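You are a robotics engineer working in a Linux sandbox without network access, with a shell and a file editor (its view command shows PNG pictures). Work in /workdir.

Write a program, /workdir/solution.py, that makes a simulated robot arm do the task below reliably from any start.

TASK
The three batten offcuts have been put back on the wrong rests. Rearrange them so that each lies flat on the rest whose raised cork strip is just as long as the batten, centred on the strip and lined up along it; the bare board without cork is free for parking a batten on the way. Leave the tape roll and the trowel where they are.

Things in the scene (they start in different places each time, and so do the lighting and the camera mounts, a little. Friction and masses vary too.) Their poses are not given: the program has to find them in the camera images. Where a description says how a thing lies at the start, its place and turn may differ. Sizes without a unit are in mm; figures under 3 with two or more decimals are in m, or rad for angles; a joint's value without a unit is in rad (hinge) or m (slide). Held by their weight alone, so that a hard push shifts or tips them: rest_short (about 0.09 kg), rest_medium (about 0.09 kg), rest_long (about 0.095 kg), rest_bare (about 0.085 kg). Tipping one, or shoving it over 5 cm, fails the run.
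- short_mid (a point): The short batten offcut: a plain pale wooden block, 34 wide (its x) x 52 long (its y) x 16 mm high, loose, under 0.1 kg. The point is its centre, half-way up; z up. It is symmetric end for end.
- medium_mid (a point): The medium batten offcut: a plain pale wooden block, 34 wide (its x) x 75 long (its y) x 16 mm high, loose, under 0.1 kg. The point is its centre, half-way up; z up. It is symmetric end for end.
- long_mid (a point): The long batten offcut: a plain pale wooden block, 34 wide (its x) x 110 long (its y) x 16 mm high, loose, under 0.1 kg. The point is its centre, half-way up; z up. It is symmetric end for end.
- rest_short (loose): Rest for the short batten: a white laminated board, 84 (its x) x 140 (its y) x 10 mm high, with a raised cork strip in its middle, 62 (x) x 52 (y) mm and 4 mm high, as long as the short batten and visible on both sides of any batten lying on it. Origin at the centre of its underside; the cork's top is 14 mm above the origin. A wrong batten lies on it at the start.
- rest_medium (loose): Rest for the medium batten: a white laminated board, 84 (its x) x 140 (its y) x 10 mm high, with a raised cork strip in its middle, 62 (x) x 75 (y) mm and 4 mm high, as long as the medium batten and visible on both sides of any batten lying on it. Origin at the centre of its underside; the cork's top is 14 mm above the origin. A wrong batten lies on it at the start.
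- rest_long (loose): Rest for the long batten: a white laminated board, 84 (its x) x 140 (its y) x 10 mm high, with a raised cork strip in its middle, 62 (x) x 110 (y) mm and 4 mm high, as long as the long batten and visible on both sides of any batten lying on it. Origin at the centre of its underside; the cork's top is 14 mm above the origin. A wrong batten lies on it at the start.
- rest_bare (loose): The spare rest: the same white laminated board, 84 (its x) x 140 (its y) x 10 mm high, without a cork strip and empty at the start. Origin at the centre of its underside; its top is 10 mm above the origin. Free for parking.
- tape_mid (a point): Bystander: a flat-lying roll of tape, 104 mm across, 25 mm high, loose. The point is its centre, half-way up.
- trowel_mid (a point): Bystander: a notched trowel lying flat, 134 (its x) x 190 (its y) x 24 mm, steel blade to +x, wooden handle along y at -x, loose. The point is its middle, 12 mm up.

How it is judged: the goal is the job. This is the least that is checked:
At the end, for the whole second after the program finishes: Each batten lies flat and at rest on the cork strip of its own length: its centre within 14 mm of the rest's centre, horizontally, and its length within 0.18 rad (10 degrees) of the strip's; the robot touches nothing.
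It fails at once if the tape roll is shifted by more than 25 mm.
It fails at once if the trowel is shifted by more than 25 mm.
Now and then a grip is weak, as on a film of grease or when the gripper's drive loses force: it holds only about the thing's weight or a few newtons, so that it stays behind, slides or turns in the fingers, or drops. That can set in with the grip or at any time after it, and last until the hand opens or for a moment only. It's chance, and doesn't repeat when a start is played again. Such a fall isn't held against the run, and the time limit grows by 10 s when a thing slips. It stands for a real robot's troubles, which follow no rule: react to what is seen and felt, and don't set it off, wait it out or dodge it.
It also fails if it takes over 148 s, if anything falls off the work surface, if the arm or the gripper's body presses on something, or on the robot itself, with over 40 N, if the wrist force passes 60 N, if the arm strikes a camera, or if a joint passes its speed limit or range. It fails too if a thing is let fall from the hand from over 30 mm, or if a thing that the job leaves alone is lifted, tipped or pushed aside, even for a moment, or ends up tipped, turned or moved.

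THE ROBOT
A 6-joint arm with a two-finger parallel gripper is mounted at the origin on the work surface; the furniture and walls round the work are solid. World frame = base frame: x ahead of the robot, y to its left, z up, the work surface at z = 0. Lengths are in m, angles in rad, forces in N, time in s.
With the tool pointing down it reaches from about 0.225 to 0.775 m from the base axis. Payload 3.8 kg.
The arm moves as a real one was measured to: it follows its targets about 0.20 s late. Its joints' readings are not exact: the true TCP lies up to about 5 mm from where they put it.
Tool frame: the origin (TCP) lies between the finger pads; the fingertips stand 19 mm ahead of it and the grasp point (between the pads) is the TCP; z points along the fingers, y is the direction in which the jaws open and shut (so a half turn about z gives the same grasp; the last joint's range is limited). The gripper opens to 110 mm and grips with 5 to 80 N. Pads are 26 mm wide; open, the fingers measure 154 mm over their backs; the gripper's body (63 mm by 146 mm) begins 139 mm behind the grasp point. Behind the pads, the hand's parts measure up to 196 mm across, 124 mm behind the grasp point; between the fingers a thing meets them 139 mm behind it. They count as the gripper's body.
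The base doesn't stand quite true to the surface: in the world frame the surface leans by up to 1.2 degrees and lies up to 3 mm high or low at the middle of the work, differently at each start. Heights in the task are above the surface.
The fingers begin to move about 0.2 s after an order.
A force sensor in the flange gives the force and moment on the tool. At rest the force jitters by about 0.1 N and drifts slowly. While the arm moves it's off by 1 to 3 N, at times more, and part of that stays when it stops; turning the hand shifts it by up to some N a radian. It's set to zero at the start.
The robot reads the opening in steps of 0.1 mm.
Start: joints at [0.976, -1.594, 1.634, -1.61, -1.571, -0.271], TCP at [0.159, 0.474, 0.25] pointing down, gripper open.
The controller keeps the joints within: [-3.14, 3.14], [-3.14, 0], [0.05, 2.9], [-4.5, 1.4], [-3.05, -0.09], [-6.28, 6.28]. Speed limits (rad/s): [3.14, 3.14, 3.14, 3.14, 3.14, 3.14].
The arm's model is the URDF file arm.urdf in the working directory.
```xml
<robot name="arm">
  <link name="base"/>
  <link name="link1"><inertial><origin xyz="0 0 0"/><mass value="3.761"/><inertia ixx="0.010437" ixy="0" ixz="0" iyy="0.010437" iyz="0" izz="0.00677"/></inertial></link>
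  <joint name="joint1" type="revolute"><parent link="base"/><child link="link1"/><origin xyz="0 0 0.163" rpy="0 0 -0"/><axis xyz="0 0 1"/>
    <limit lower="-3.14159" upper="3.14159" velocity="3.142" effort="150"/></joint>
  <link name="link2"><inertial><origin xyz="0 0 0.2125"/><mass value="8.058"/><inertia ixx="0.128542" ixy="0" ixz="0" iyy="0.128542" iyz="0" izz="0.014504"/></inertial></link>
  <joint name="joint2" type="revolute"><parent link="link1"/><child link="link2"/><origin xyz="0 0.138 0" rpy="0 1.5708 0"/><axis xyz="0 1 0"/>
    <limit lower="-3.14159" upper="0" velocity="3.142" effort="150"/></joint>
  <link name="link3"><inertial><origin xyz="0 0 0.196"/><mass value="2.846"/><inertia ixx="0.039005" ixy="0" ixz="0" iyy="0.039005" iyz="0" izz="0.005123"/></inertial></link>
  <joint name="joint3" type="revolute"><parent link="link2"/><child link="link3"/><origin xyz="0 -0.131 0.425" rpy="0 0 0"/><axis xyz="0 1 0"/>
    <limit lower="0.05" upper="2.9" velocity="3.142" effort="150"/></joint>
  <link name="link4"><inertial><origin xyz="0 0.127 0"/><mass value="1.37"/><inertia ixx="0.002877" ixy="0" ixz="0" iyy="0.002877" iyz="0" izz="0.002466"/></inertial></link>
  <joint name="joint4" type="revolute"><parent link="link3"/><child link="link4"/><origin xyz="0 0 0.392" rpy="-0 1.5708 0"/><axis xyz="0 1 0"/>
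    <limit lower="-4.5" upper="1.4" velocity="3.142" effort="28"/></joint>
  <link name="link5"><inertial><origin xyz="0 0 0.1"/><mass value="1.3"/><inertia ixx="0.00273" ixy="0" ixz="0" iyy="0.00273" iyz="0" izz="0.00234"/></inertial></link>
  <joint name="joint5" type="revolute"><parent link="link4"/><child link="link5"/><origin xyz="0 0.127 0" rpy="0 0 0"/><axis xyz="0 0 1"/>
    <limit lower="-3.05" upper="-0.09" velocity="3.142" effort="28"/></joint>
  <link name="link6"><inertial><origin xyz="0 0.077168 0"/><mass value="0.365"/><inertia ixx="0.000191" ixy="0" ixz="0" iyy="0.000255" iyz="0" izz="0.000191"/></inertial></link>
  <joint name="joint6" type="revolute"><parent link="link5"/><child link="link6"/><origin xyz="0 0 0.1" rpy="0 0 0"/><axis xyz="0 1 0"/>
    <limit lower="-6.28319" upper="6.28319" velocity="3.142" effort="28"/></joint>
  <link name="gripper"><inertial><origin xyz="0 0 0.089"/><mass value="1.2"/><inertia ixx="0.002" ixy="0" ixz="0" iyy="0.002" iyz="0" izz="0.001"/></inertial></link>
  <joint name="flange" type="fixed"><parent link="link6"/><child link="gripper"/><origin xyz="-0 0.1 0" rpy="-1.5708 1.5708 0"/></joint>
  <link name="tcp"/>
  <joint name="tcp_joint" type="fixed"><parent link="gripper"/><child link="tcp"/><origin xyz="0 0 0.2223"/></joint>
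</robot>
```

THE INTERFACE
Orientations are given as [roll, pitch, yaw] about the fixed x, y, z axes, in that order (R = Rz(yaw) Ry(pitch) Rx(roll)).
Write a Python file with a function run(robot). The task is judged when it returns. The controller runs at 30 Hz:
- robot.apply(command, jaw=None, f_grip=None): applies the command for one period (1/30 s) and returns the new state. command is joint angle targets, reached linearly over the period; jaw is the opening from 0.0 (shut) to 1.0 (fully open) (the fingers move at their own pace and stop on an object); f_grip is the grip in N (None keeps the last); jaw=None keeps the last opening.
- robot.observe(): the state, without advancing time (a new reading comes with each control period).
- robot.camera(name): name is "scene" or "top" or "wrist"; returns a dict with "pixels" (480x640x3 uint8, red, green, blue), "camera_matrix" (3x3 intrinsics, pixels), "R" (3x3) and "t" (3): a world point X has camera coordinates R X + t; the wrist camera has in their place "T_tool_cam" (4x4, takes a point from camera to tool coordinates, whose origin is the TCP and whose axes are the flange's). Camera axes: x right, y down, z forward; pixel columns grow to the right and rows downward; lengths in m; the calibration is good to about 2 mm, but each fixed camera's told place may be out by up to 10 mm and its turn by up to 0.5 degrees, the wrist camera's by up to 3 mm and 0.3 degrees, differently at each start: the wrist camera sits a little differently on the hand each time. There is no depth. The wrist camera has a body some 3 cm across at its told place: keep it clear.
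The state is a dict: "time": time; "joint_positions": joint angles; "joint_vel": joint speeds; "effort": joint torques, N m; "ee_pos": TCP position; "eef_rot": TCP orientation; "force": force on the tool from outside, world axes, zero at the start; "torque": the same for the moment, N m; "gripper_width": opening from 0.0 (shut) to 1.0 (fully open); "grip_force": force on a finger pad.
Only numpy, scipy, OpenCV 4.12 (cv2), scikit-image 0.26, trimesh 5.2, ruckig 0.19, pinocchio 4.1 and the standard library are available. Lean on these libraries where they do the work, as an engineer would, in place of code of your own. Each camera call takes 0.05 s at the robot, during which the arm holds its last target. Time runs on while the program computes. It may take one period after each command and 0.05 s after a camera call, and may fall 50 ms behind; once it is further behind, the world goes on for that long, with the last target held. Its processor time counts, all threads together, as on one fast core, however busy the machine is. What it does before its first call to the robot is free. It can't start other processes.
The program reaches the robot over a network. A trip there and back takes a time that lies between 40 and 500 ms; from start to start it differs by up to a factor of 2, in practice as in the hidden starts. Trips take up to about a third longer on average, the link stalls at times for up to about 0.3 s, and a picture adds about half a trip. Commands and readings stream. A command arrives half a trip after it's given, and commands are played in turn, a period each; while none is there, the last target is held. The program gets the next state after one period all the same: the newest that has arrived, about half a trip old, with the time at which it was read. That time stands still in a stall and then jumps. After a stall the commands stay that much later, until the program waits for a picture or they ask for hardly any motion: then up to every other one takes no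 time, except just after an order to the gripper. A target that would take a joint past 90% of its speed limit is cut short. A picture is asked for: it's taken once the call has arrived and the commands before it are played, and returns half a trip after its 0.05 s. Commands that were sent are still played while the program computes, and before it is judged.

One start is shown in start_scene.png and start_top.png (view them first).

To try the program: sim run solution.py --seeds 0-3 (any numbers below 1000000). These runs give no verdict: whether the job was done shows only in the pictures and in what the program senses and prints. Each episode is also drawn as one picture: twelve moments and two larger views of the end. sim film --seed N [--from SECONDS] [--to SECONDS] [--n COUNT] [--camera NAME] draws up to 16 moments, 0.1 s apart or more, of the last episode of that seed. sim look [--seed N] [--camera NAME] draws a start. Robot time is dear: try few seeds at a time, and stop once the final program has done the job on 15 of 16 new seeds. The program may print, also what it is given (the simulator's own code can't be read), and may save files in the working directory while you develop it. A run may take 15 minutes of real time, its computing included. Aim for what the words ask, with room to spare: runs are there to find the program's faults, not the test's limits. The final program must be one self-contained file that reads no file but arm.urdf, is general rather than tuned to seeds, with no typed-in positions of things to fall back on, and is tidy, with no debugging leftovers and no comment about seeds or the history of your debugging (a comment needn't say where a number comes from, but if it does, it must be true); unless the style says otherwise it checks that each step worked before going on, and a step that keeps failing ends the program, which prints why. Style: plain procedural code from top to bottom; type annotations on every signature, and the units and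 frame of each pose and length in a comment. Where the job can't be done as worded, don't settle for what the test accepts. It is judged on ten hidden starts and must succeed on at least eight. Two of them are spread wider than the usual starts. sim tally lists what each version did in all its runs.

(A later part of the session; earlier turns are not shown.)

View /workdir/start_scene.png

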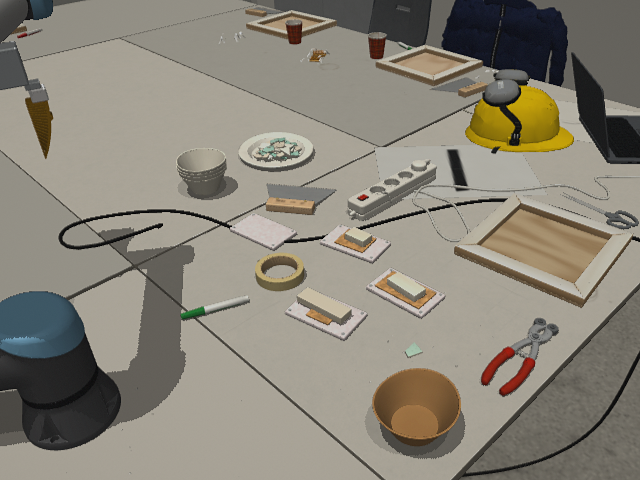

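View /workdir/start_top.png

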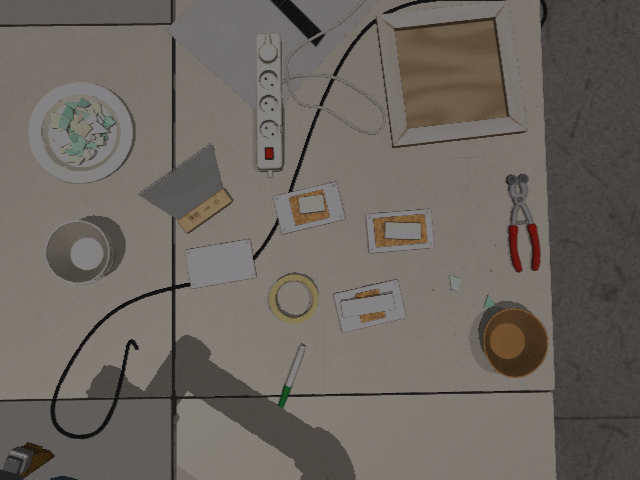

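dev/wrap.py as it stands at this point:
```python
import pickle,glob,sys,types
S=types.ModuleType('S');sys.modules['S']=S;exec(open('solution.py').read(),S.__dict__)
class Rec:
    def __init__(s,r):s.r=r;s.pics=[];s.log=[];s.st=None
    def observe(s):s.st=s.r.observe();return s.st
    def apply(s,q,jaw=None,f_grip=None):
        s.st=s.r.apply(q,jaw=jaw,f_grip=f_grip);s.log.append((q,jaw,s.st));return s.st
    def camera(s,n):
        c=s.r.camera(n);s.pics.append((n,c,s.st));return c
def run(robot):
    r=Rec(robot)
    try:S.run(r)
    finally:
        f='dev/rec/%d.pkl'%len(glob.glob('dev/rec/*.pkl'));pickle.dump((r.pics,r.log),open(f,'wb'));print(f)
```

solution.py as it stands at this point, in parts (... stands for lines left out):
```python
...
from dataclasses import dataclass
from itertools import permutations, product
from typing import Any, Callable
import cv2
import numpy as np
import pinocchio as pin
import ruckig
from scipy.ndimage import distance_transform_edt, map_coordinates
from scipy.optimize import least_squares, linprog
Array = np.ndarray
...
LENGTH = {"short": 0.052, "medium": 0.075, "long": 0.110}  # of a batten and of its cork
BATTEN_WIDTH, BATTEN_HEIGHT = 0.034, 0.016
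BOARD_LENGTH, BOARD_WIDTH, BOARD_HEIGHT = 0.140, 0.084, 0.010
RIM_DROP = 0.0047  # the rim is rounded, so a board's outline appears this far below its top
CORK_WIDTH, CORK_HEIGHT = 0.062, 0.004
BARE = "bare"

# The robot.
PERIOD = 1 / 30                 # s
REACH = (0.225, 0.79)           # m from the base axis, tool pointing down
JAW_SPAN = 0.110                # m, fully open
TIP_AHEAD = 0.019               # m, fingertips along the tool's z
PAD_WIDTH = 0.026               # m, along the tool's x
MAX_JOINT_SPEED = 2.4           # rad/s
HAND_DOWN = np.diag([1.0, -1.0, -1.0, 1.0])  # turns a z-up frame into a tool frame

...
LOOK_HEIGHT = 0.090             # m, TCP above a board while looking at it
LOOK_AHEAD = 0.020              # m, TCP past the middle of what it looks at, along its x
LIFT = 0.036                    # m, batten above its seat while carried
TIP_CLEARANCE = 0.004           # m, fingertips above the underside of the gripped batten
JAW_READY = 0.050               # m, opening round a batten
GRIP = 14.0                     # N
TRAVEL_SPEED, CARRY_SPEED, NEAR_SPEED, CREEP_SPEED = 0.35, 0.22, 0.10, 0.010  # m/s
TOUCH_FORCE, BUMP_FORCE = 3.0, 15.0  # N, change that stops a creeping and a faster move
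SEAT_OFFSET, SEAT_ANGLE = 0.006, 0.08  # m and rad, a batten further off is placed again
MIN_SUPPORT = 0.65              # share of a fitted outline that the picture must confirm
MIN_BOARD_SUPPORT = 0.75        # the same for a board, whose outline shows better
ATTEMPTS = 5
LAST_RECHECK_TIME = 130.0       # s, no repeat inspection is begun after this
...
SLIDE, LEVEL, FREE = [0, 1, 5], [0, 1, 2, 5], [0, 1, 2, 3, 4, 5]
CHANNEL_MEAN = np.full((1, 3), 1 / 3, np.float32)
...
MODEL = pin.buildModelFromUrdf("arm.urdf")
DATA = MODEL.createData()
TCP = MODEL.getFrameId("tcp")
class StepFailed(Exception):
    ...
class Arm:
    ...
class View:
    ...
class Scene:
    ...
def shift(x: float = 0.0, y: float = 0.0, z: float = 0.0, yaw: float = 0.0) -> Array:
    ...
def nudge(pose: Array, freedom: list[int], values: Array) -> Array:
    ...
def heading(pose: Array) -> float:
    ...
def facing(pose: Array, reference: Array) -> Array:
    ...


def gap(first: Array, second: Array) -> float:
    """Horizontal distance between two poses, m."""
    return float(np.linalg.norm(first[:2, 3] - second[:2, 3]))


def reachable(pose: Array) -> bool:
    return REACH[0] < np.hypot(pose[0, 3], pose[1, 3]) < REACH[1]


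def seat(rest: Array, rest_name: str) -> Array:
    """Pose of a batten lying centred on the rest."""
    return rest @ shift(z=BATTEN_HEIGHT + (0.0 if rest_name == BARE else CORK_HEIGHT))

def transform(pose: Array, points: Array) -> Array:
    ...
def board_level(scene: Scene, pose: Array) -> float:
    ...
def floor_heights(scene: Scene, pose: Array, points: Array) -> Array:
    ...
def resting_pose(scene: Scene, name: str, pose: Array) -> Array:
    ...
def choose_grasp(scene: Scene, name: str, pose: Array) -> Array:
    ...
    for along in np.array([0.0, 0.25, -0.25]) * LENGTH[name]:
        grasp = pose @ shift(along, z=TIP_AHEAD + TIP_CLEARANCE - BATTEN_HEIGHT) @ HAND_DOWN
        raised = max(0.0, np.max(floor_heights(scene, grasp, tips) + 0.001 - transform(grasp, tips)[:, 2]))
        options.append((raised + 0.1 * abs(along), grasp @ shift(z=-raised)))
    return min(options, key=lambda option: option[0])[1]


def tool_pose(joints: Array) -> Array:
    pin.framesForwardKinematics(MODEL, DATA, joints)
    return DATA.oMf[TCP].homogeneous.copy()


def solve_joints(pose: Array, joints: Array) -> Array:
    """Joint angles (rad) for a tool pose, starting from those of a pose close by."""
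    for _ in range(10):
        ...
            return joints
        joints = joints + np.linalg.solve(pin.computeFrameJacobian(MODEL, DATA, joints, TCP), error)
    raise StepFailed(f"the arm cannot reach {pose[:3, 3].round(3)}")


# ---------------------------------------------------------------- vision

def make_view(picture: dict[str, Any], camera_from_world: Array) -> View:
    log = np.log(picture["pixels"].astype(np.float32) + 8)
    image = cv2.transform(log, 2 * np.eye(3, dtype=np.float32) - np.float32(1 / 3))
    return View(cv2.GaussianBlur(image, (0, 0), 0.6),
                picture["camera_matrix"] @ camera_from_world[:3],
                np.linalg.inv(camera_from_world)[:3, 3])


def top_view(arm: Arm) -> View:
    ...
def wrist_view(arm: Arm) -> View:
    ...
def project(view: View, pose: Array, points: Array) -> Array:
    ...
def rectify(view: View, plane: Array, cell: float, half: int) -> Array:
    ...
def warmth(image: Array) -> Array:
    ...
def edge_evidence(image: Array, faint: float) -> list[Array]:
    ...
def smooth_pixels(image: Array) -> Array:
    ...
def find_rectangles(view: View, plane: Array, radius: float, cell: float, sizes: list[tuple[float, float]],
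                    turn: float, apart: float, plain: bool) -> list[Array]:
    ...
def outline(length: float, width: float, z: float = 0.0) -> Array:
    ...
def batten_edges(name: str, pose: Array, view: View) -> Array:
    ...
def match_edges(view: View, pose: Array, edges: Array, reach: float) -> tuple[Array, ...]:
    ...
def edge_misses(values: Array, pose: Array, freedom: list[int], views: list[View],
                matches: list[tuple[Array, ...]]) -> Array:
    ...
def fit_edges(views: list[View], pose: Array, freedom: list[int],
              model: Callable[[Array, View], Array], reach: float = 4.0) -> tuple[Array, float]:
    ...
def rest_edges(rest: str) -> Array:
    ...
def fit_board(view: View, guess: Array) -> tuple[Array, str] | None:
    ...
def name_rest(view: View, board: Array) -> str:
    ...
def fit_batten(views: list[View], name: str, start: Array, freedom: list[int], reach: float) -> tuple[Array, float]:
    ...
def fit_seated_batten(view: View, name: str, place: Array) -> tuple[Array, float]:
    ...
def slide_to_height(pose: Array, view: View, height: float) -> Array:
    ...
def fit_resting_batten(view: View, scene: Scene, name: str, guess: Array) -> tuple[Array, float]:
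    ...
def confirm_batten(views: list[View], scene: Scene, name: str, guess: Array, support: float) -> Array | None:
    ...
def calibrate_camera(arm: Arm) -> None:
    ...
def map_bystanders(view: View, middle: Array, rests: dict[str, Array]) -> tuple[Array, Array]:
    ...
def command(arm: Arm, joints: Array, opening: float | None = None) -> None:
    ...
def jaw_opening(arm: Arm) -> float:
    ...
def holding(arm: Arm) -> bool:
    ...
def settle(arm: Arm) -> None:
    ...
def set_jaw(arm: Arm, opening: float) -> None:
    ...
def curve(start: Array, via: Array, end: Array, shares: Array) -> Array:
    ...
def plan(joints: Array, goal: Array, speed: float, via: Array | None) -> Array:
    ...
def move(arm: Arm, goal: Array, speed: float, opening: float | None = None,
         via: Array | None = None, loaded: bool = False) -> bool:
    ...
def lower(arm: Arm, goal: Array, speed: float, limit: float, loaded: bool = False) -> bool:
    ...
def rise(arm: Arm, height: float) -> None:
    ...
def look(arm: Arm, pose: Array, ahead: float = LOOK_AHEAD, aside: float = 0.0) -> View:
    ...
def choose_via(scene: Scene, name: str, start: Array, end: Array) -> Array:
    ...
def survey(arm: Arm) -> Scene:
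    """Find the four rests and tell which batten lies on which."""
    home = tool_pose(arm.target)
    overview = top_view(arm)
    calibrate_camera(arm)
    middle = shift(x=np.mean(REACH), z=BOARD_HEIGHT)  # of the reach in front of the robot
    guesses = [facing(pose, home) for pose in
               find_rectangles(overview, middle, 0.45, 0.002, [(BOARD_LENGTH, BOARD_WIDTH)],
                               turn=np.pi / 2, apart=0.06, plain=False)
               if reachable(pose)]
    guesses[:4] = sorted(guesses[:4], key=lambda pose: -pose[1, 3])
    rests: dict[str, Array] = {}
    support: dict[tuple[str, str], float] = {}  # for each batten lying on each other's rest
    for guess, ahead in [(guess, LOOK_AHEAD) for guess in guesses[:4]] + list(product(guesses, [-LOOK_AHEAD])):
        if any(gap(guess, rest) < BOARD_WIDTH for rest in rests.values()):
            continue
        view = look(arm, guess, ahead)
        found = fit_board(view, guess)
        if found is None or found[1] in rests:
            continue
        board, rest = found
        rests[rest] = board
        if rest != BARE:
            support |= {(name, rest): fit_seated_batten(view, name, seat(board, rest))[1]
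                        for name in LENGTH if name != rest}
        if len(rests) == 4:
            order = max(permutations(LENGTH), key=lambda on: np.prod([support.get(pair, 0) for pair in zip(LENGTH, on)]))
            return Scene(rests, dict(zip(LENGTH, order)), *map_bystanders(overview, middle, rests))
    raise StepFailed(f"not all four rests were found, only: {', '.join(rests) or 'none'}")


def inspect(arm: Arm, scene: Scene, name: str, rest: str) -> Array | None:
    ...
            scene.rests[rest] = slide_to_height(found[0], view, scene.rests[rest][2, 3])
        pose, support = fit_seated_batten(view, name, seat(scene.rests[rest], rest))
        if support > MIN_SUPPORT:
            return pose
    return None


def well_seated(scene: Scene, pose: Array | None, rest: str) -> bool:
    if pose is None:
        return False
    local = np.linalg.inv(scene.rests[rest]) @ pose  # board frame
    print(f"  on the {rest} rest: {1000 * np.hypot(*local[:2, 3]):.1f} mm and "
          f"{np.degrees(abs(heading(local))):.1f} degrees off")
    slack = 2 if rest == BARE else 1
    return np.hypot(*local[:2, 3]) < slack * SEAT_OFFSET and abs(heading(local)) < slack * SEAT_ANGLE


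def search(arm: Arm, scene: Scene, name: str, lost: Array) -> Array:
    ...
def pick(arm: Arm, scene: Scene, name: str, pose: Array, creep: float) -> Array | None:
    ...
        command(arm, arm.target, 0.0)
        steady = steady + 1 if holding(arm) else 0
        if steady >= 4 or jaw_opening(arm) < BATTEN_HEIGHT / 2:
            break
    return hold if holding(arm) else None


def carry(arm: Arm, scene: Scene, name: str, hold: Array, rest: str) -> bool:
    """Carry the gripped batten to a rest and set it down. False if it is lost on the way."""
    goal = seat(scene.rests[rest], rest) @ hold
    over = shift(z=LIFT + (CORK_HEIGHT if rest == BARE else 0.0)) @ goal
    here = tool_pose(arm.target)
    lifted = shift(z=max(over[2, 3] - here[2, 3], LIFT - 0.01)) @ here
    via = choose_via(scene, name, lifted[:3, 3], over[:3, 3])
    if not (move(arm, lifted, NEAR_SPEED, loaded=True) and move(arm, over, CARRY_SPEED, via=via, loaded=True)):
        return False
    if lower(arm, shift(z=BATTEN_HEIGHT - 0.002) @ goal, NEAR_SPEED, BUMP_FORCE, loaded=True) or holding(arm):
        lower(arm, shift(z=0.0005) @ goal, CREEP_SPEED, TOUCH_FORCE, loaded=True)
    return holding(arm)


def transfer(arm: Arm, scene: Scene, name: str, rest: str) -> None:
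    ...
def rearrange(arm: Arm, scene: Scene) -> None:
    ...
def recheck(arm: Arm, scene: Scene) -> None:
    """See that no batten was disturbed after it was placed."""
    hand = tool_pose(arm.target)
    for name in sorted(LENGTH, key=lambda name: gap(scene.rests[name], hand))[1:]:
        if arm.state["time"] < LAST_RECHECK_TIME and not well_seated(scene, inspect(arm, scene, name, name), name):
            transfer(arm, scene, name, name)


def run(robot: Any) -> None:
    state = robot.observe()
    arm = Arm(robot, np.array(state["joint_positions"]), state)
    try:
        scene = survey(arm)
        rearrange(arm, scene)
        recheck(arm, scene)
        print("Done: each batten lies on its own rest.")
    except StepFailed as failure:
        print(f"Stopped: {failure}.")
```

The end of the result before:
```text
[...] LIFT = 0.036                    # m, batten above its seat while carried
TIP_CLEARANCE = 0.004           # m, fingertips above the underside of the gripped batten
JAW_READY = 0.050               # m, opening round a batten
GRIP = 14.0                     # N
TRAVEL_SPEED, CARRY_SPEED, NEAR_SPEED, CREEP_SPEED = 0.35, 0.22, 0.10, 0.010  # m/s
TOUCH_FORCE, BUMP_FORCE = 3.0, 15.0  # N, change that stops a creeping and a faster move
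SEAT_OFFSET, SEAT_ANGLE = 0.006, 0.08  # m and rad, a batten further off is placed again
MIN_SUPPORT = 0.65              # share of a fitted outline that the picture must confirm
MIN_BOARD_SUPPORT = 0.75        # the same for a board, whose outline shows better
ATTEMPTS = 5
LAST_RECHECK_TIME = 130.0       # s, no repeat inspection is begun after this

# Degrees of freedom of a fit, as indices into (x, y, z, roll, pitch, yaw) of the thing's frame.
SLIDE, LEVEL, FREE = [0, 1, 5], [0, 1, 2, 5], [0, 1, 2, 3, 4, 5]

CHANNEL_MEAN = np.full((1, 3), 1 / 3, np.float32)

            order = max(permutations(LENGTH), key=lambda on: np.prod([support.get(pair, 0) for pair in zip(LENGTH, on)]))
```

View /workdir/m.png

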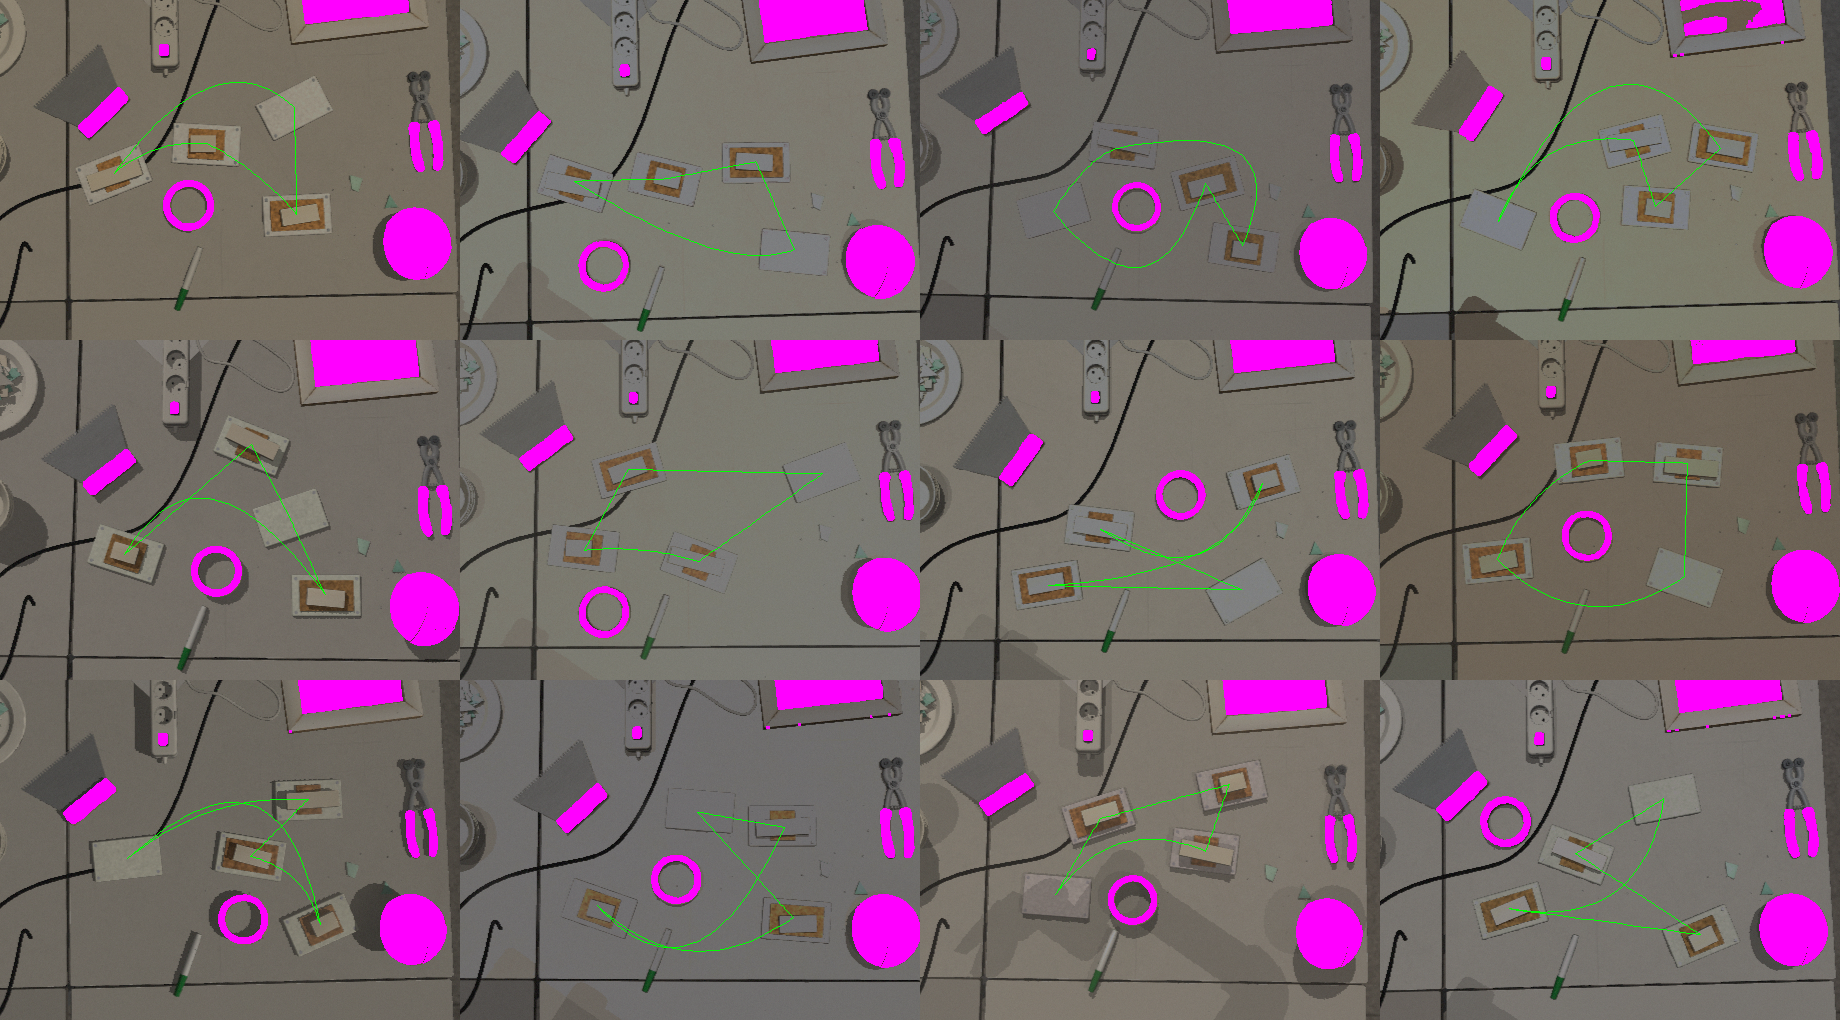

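```bash
cd /workdir; python - <<'E'
s=open('solution.py').read()
def R(a,b):
    global s
    assert s.count(a)==1,a
    s=s.replace(a,b)
R("            order = max(permutations(LENGTH), key=lambda on: np.prod([support.get(pair, 0) for pair in zip(LENGTH, on)]))\n",
"""            # A shadow's edge can pass for a batten's end, so all three are told apart together.
            order = max(permutations(LENGTH),
                        key=lambda on: np.prod([support.get(pair, 0) for pair in zip(LENGTH, on)]))
""")
R("def reachable(pose: Array) -> bool:\n",'def reachable(pose: Array) -> bool:\n    """Whether the hand can be brought over a world pose."""\n')
R("def tool_pose(joints: Array) -> Array:\n",'def tool_pose(joints: Array) -> Array:\n    """World pose of the TCP for joint angles (rad)."""\n')
R("camera_from_world: Array) -> View:\n",'camera_from_world: Array) -> View:\n    """Prepare a picture; `camera_from_world` (4x4, m) takes world points to the camera\'s frame."""\n')
R("rest: str) -> bool:\n    if pose is None:",'rest: str) -> bool:\n    """Whether a batten\'s world pose is centred and lined up on the rest; parking needs less care."""\n    if pose is None:')
R('''set it down. False if it is lost on the way."""''','''set it down. False if it is lost on the way.

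    `hold` is the tool's pose in the batten's frame.
    """''')
R("# m from the base axis, tool pointing down","# m from the base axis, where things are looked for")
R("def run(robot: Any) -> None:\n",'def run(robot: Any) -> None:\n    """Do the job, or print why it had to stop."""\n')
open('solution.py','w').write(s)
E
grep -n "print" solution.py; python -m pyflakes solution.py 2>&1 | head -3; sim run solution.py --seeds 100-103
```

```text
670:    print(f"  on the {rest} rest: {1000 * np.hypot(*local[:2, 3]):.1f} mm and "
744:    print(f"{name} batten to the {rest} rest")
755:            print("  the grip missed" if hold is None else "  the batten slipped out")
784:    """Do the job, or print why it had to stop."""
791:        print("Done: each batten lies on its own rest.")
793:        print(f"Stopped: {failure}.")
seed 100: ran (78.98 s, 3.15 s of it while the program computed)
  peaks (forces smoothed over 0.04 s; joint_speed as a share of its limit): {'wrist_N': 4.39, 'joint_speed': 0.4}
  printed:
    long batten to the bare rest
      on the bare rest: 2.9 mm and 0.6 degrees off
    short batten to the short rest
      on the short rest: 0.5 mm and 0.2 degrees off
    medium batten to the medium rest
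      on the medium rest: 0.7 mm and 0.0 degrees off
    long batten to the long rest
      on the long rest: 0.6 mm and 0.2 degrees off
      on the medium rest: 1.0 mm and 0.1 degrees off
      on the short rest: 0.8 mm and 0.2 degrees off
    Done: each batten lies on its own rest.
seed 101: ran (76.49 s, 3.17 s of it while the program computed)
  peaks (forces smoothed over 0.04 s; joint_speed as a share of its limit): {'wrist_N': 16.59, 'joint_speed': 0.36}
  printed:
    short batten to the bare rest
      on the bare rest: 1.2 mm and 0.0 degrees off
    medium batten to the medium rest
      on the medium rest: 0.4 mm and 0.2 degrees off
    long batten to the long rest
      on the long rest: 0.3 mm and 0.0 degrees off
    short batten to the short rest
      on the short rest: 0.5 mm and 0.6 degrees off
      on the long rest: 0.3 mm and 0.1 degrees off
      on the medium rest: 0.5 mm and 0.3 degrees off
    Done: each batten lies on its own rest.
seed 102: ran (94.92 s, 3.65 s of it while the program computed)
  peaks (forces smoothed over 0.04 s; joint_speed as a share of its limit): {'wrist_N': 21.05, 'joint_speed': 0.38}
  printed:
    short batten to the bare rest
      on the bare rest: 0.6 mm and 0.3 degrees off
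    medium batten to the medium rest
      on the medium rest: 0.1 mm and 0.2 degrees off
    long batten to the long rest
      on the long rest: 9.5 mm and 0.2 degrees off
      on the long rest: 5.0 mm and 0.2 degrees off
    short batten to the short rest
      on the short rest: 0.7 mm and 0.4 degrees off
      on the medium rest: 0.1 mm and 0.3 degrees off
      on the long rest: 4.9 mm and 0.2 degrees off
    Done: each batten lies on its own rest.
seed 103: ran (80.63 s, 3.09 s of it while the program computed)
  peaks (forces smoothed over 0.04 s; joint_speed as a share of its limit): {'wrist_N': 3.44, 'joint_speed': 0.52}
  printed:
    short batten to the bare rest
      on the bare rest: 0.2 mm and 0.0 degrees off
    medium batten to the medium rest
      on the medium rest: 0.6 mm and 0.0 degrees off
    long batten to the long rest
      on the long rest: 0.8 mm and 0.1 degrees off
    short batten to the short rest
      on the short rest: 1.9 mm and 0.4 degrees off
      on the long rest: 0.9 mm and 0.1 degrees off
      on the medium rest: 0.6 mm and 0.1 degrees off
    Done: each batten lies on its own rest.
seed 100 drawn, picture: /workdir/pics/film_16_100.png
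seed 101 drawn, picture: /workdir/pics/film_16_101.png
seed 102 drawn, picture: /workdir/pics/film_16_102.png
seed 103 drawn, picture: /workdir/pics/film_16_103.png
4 run
```

View /workdir/pics/film_16_102.png

```bash
cd /workdir; sim film --seed 102 --from 43 --to 73 --n 16 --camera wrist
```

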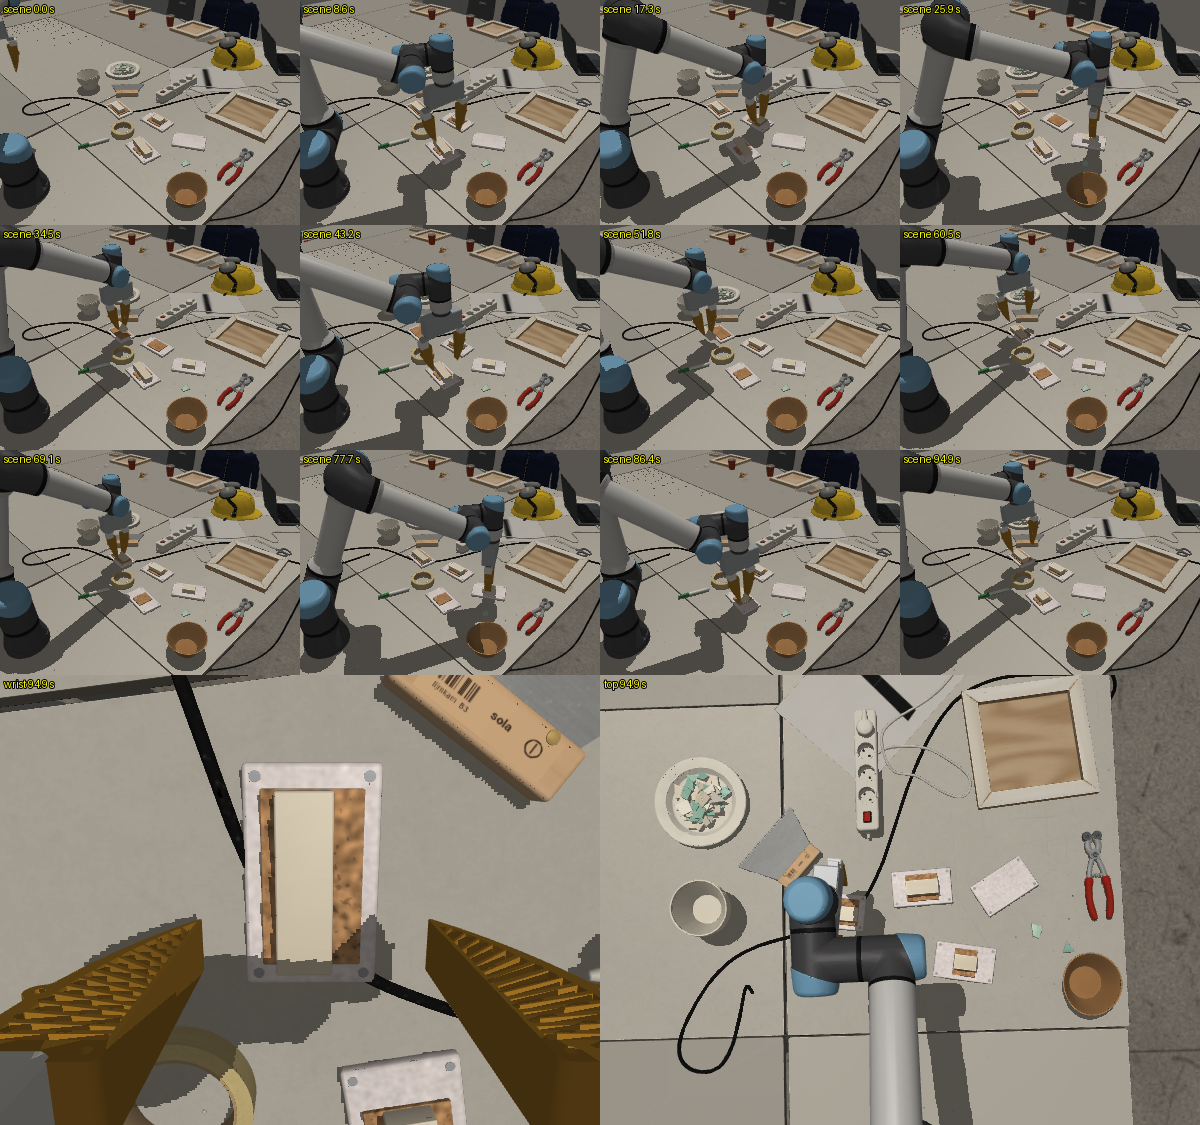

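```text
picture: /workdir/pics/part_0_102.png
```

View /workdir/pics/part_0_102.png

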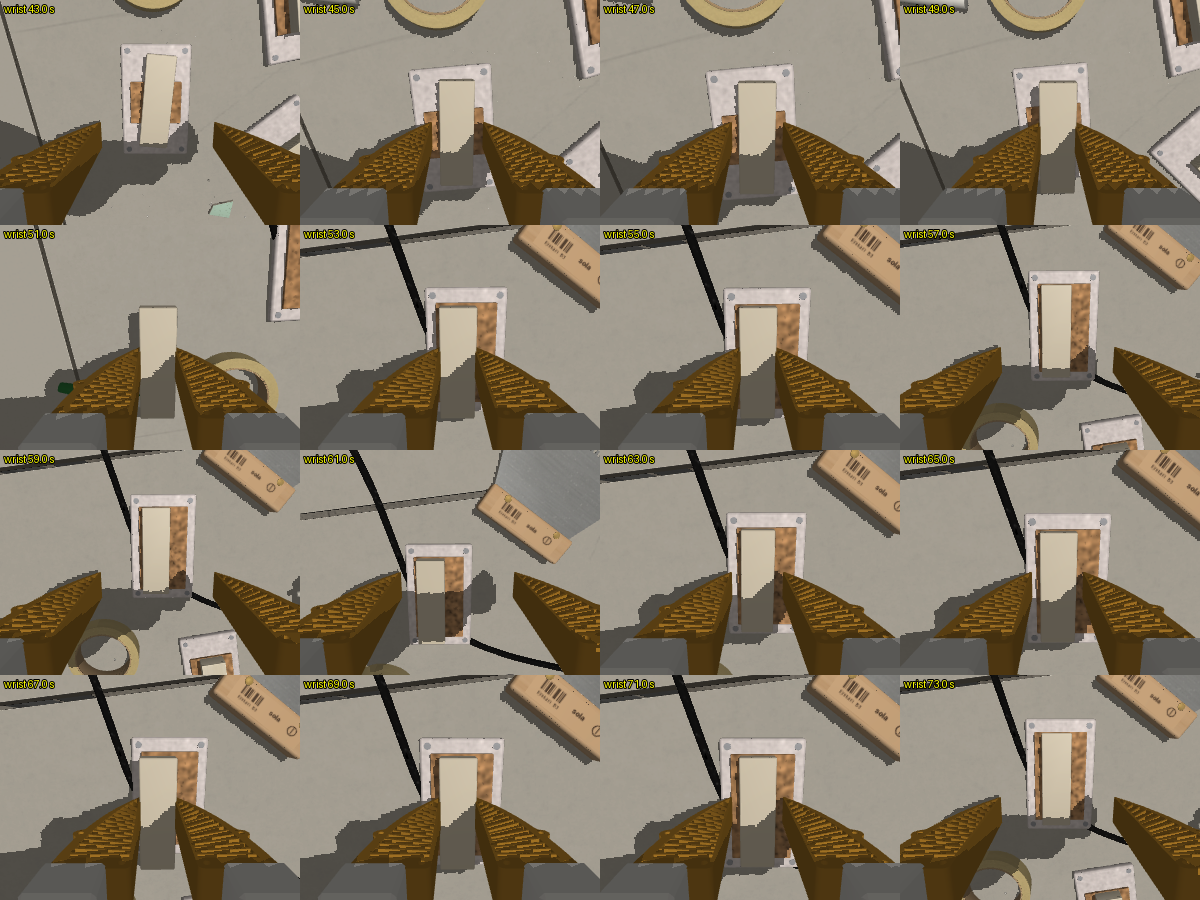

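```bash
cd /workdir; sed 's/        c=s.r.camera(n);s.pics.append((n,c,s.st));return c/        c=s.r.camera(n);s.pics.append((n,c,s.st))\n        if len(s.pics)>12:raise S.StepFailed("enough")\n        return c/' dev/wrap.py > dev/wrap_short.py; sim run dev/wrap_short.py --seeds 102 | tail -14
cat > dev/t8.py <<'E'
import sys,pickle,time;sys.path.insert(0,'.')
from solution import *
np.set_printoptions(precision=4,suppress=True,linewidth=200)
p,l=pickle.load(open(f'dev/rec/8.pkl','rb'));ims=[]
for i,(n,c,s) in enumerate(p):
    if i<2:continue
    T=tool_pose(s['joint_positions']);view=make_view(c,np.linalg.inv(T@c['T_tool_cam']))
    f=fit_board(view,T@HAND_DOWN@shift(-.02,0,-.09));print(i,f and (f[1],f[0][:3,3]))
    if f and f[1]=='long':
        im=cv2.resize(c['pixels'][...,::-1],None,fx=3,fy=3)
        B=max([fit_seated_batten(view,n,seat(f[0],'long'))+(n,) for n in('medium','long')],key=lambda a:a[1]);print(B[1:],B[0][:3,3])
        for P,E in((f[0],rest_edges('long')),(B[0],batten_edges(B[2],B[0],view))):
          for e in project(view,P,E):
            for w in np.linspace(0,1,15):cv2.circle(im,tuple(np.int32((e[0]*w+e[1]*(1-w))*3+1).tolist()),2,(0,0,255),-1)
        ims.append(im[200:1100,700:1350])
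cv2.imwrite('m.png',np.hstack(ims))
E
python dev/t8.py
```

View /workdir/m.png

```text
seed 102: ran (60.43 s, 2.47 s of it while the program computed)
  peaks (forces smoothed over 0.04 s; joint_speed as a share of its limit): {'wrist_N': 5.27, 'joint_speed': 0.38}
  printed:
    short batten to the bare rest
      on the bare rest: 0.5 mm and 0.3 degrees off
    medium batten to the medium rest
      on the medium rest: 0.1 mm and 0.2 degrees off
    long batten to the long rest
      on the long rest: 9.5 mm and 0.1 degrees off
    Stopped: enough.
    dev/rec/8.pkl
seed 102 drawn, picture: /workdir/pics/film_17_102.png
1 run
2 ('long', array([0.5403, 0.1664, 0.0026]))
(1.0184328117348742, 'medium') [0.5345 0.1617 0.0226]
3 ('medium', array([ 0.604 , -0.0403,  0.0001]))
4 ('short', array([ 0.4265, -0.1333, -0.001 ]))
5 ('bare', array([ 0.6017, -0.2337, -0.0031]))
6 ('medium', array([ 0.6043, -0.0405,  0.0003]))
7 ('bare', array([ 0.6021, -0.234 , -0.0026]))
8 ('long', array([0.5405, 0.1663, 0.0026]))
(1.0184641049684633, 'medium') [0.5347 0.1616 0.0226]
9 ('medium', array([ 0.6046, -0.0403,  0.0003]))
10 ('short', array([ 0.4266, -0.1334, -0.0008]))
11 ('long', array([0.5502, 0.1653, 0.0026]))
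(1.0086068068914036, 'long') [0.5407 0.1659 0.0226]
12 ('long', array([0.5502, 0.1651, 0.0026]))
(0.9959943072693455, 'long') [0.5406 0.1657 0.0226]
```

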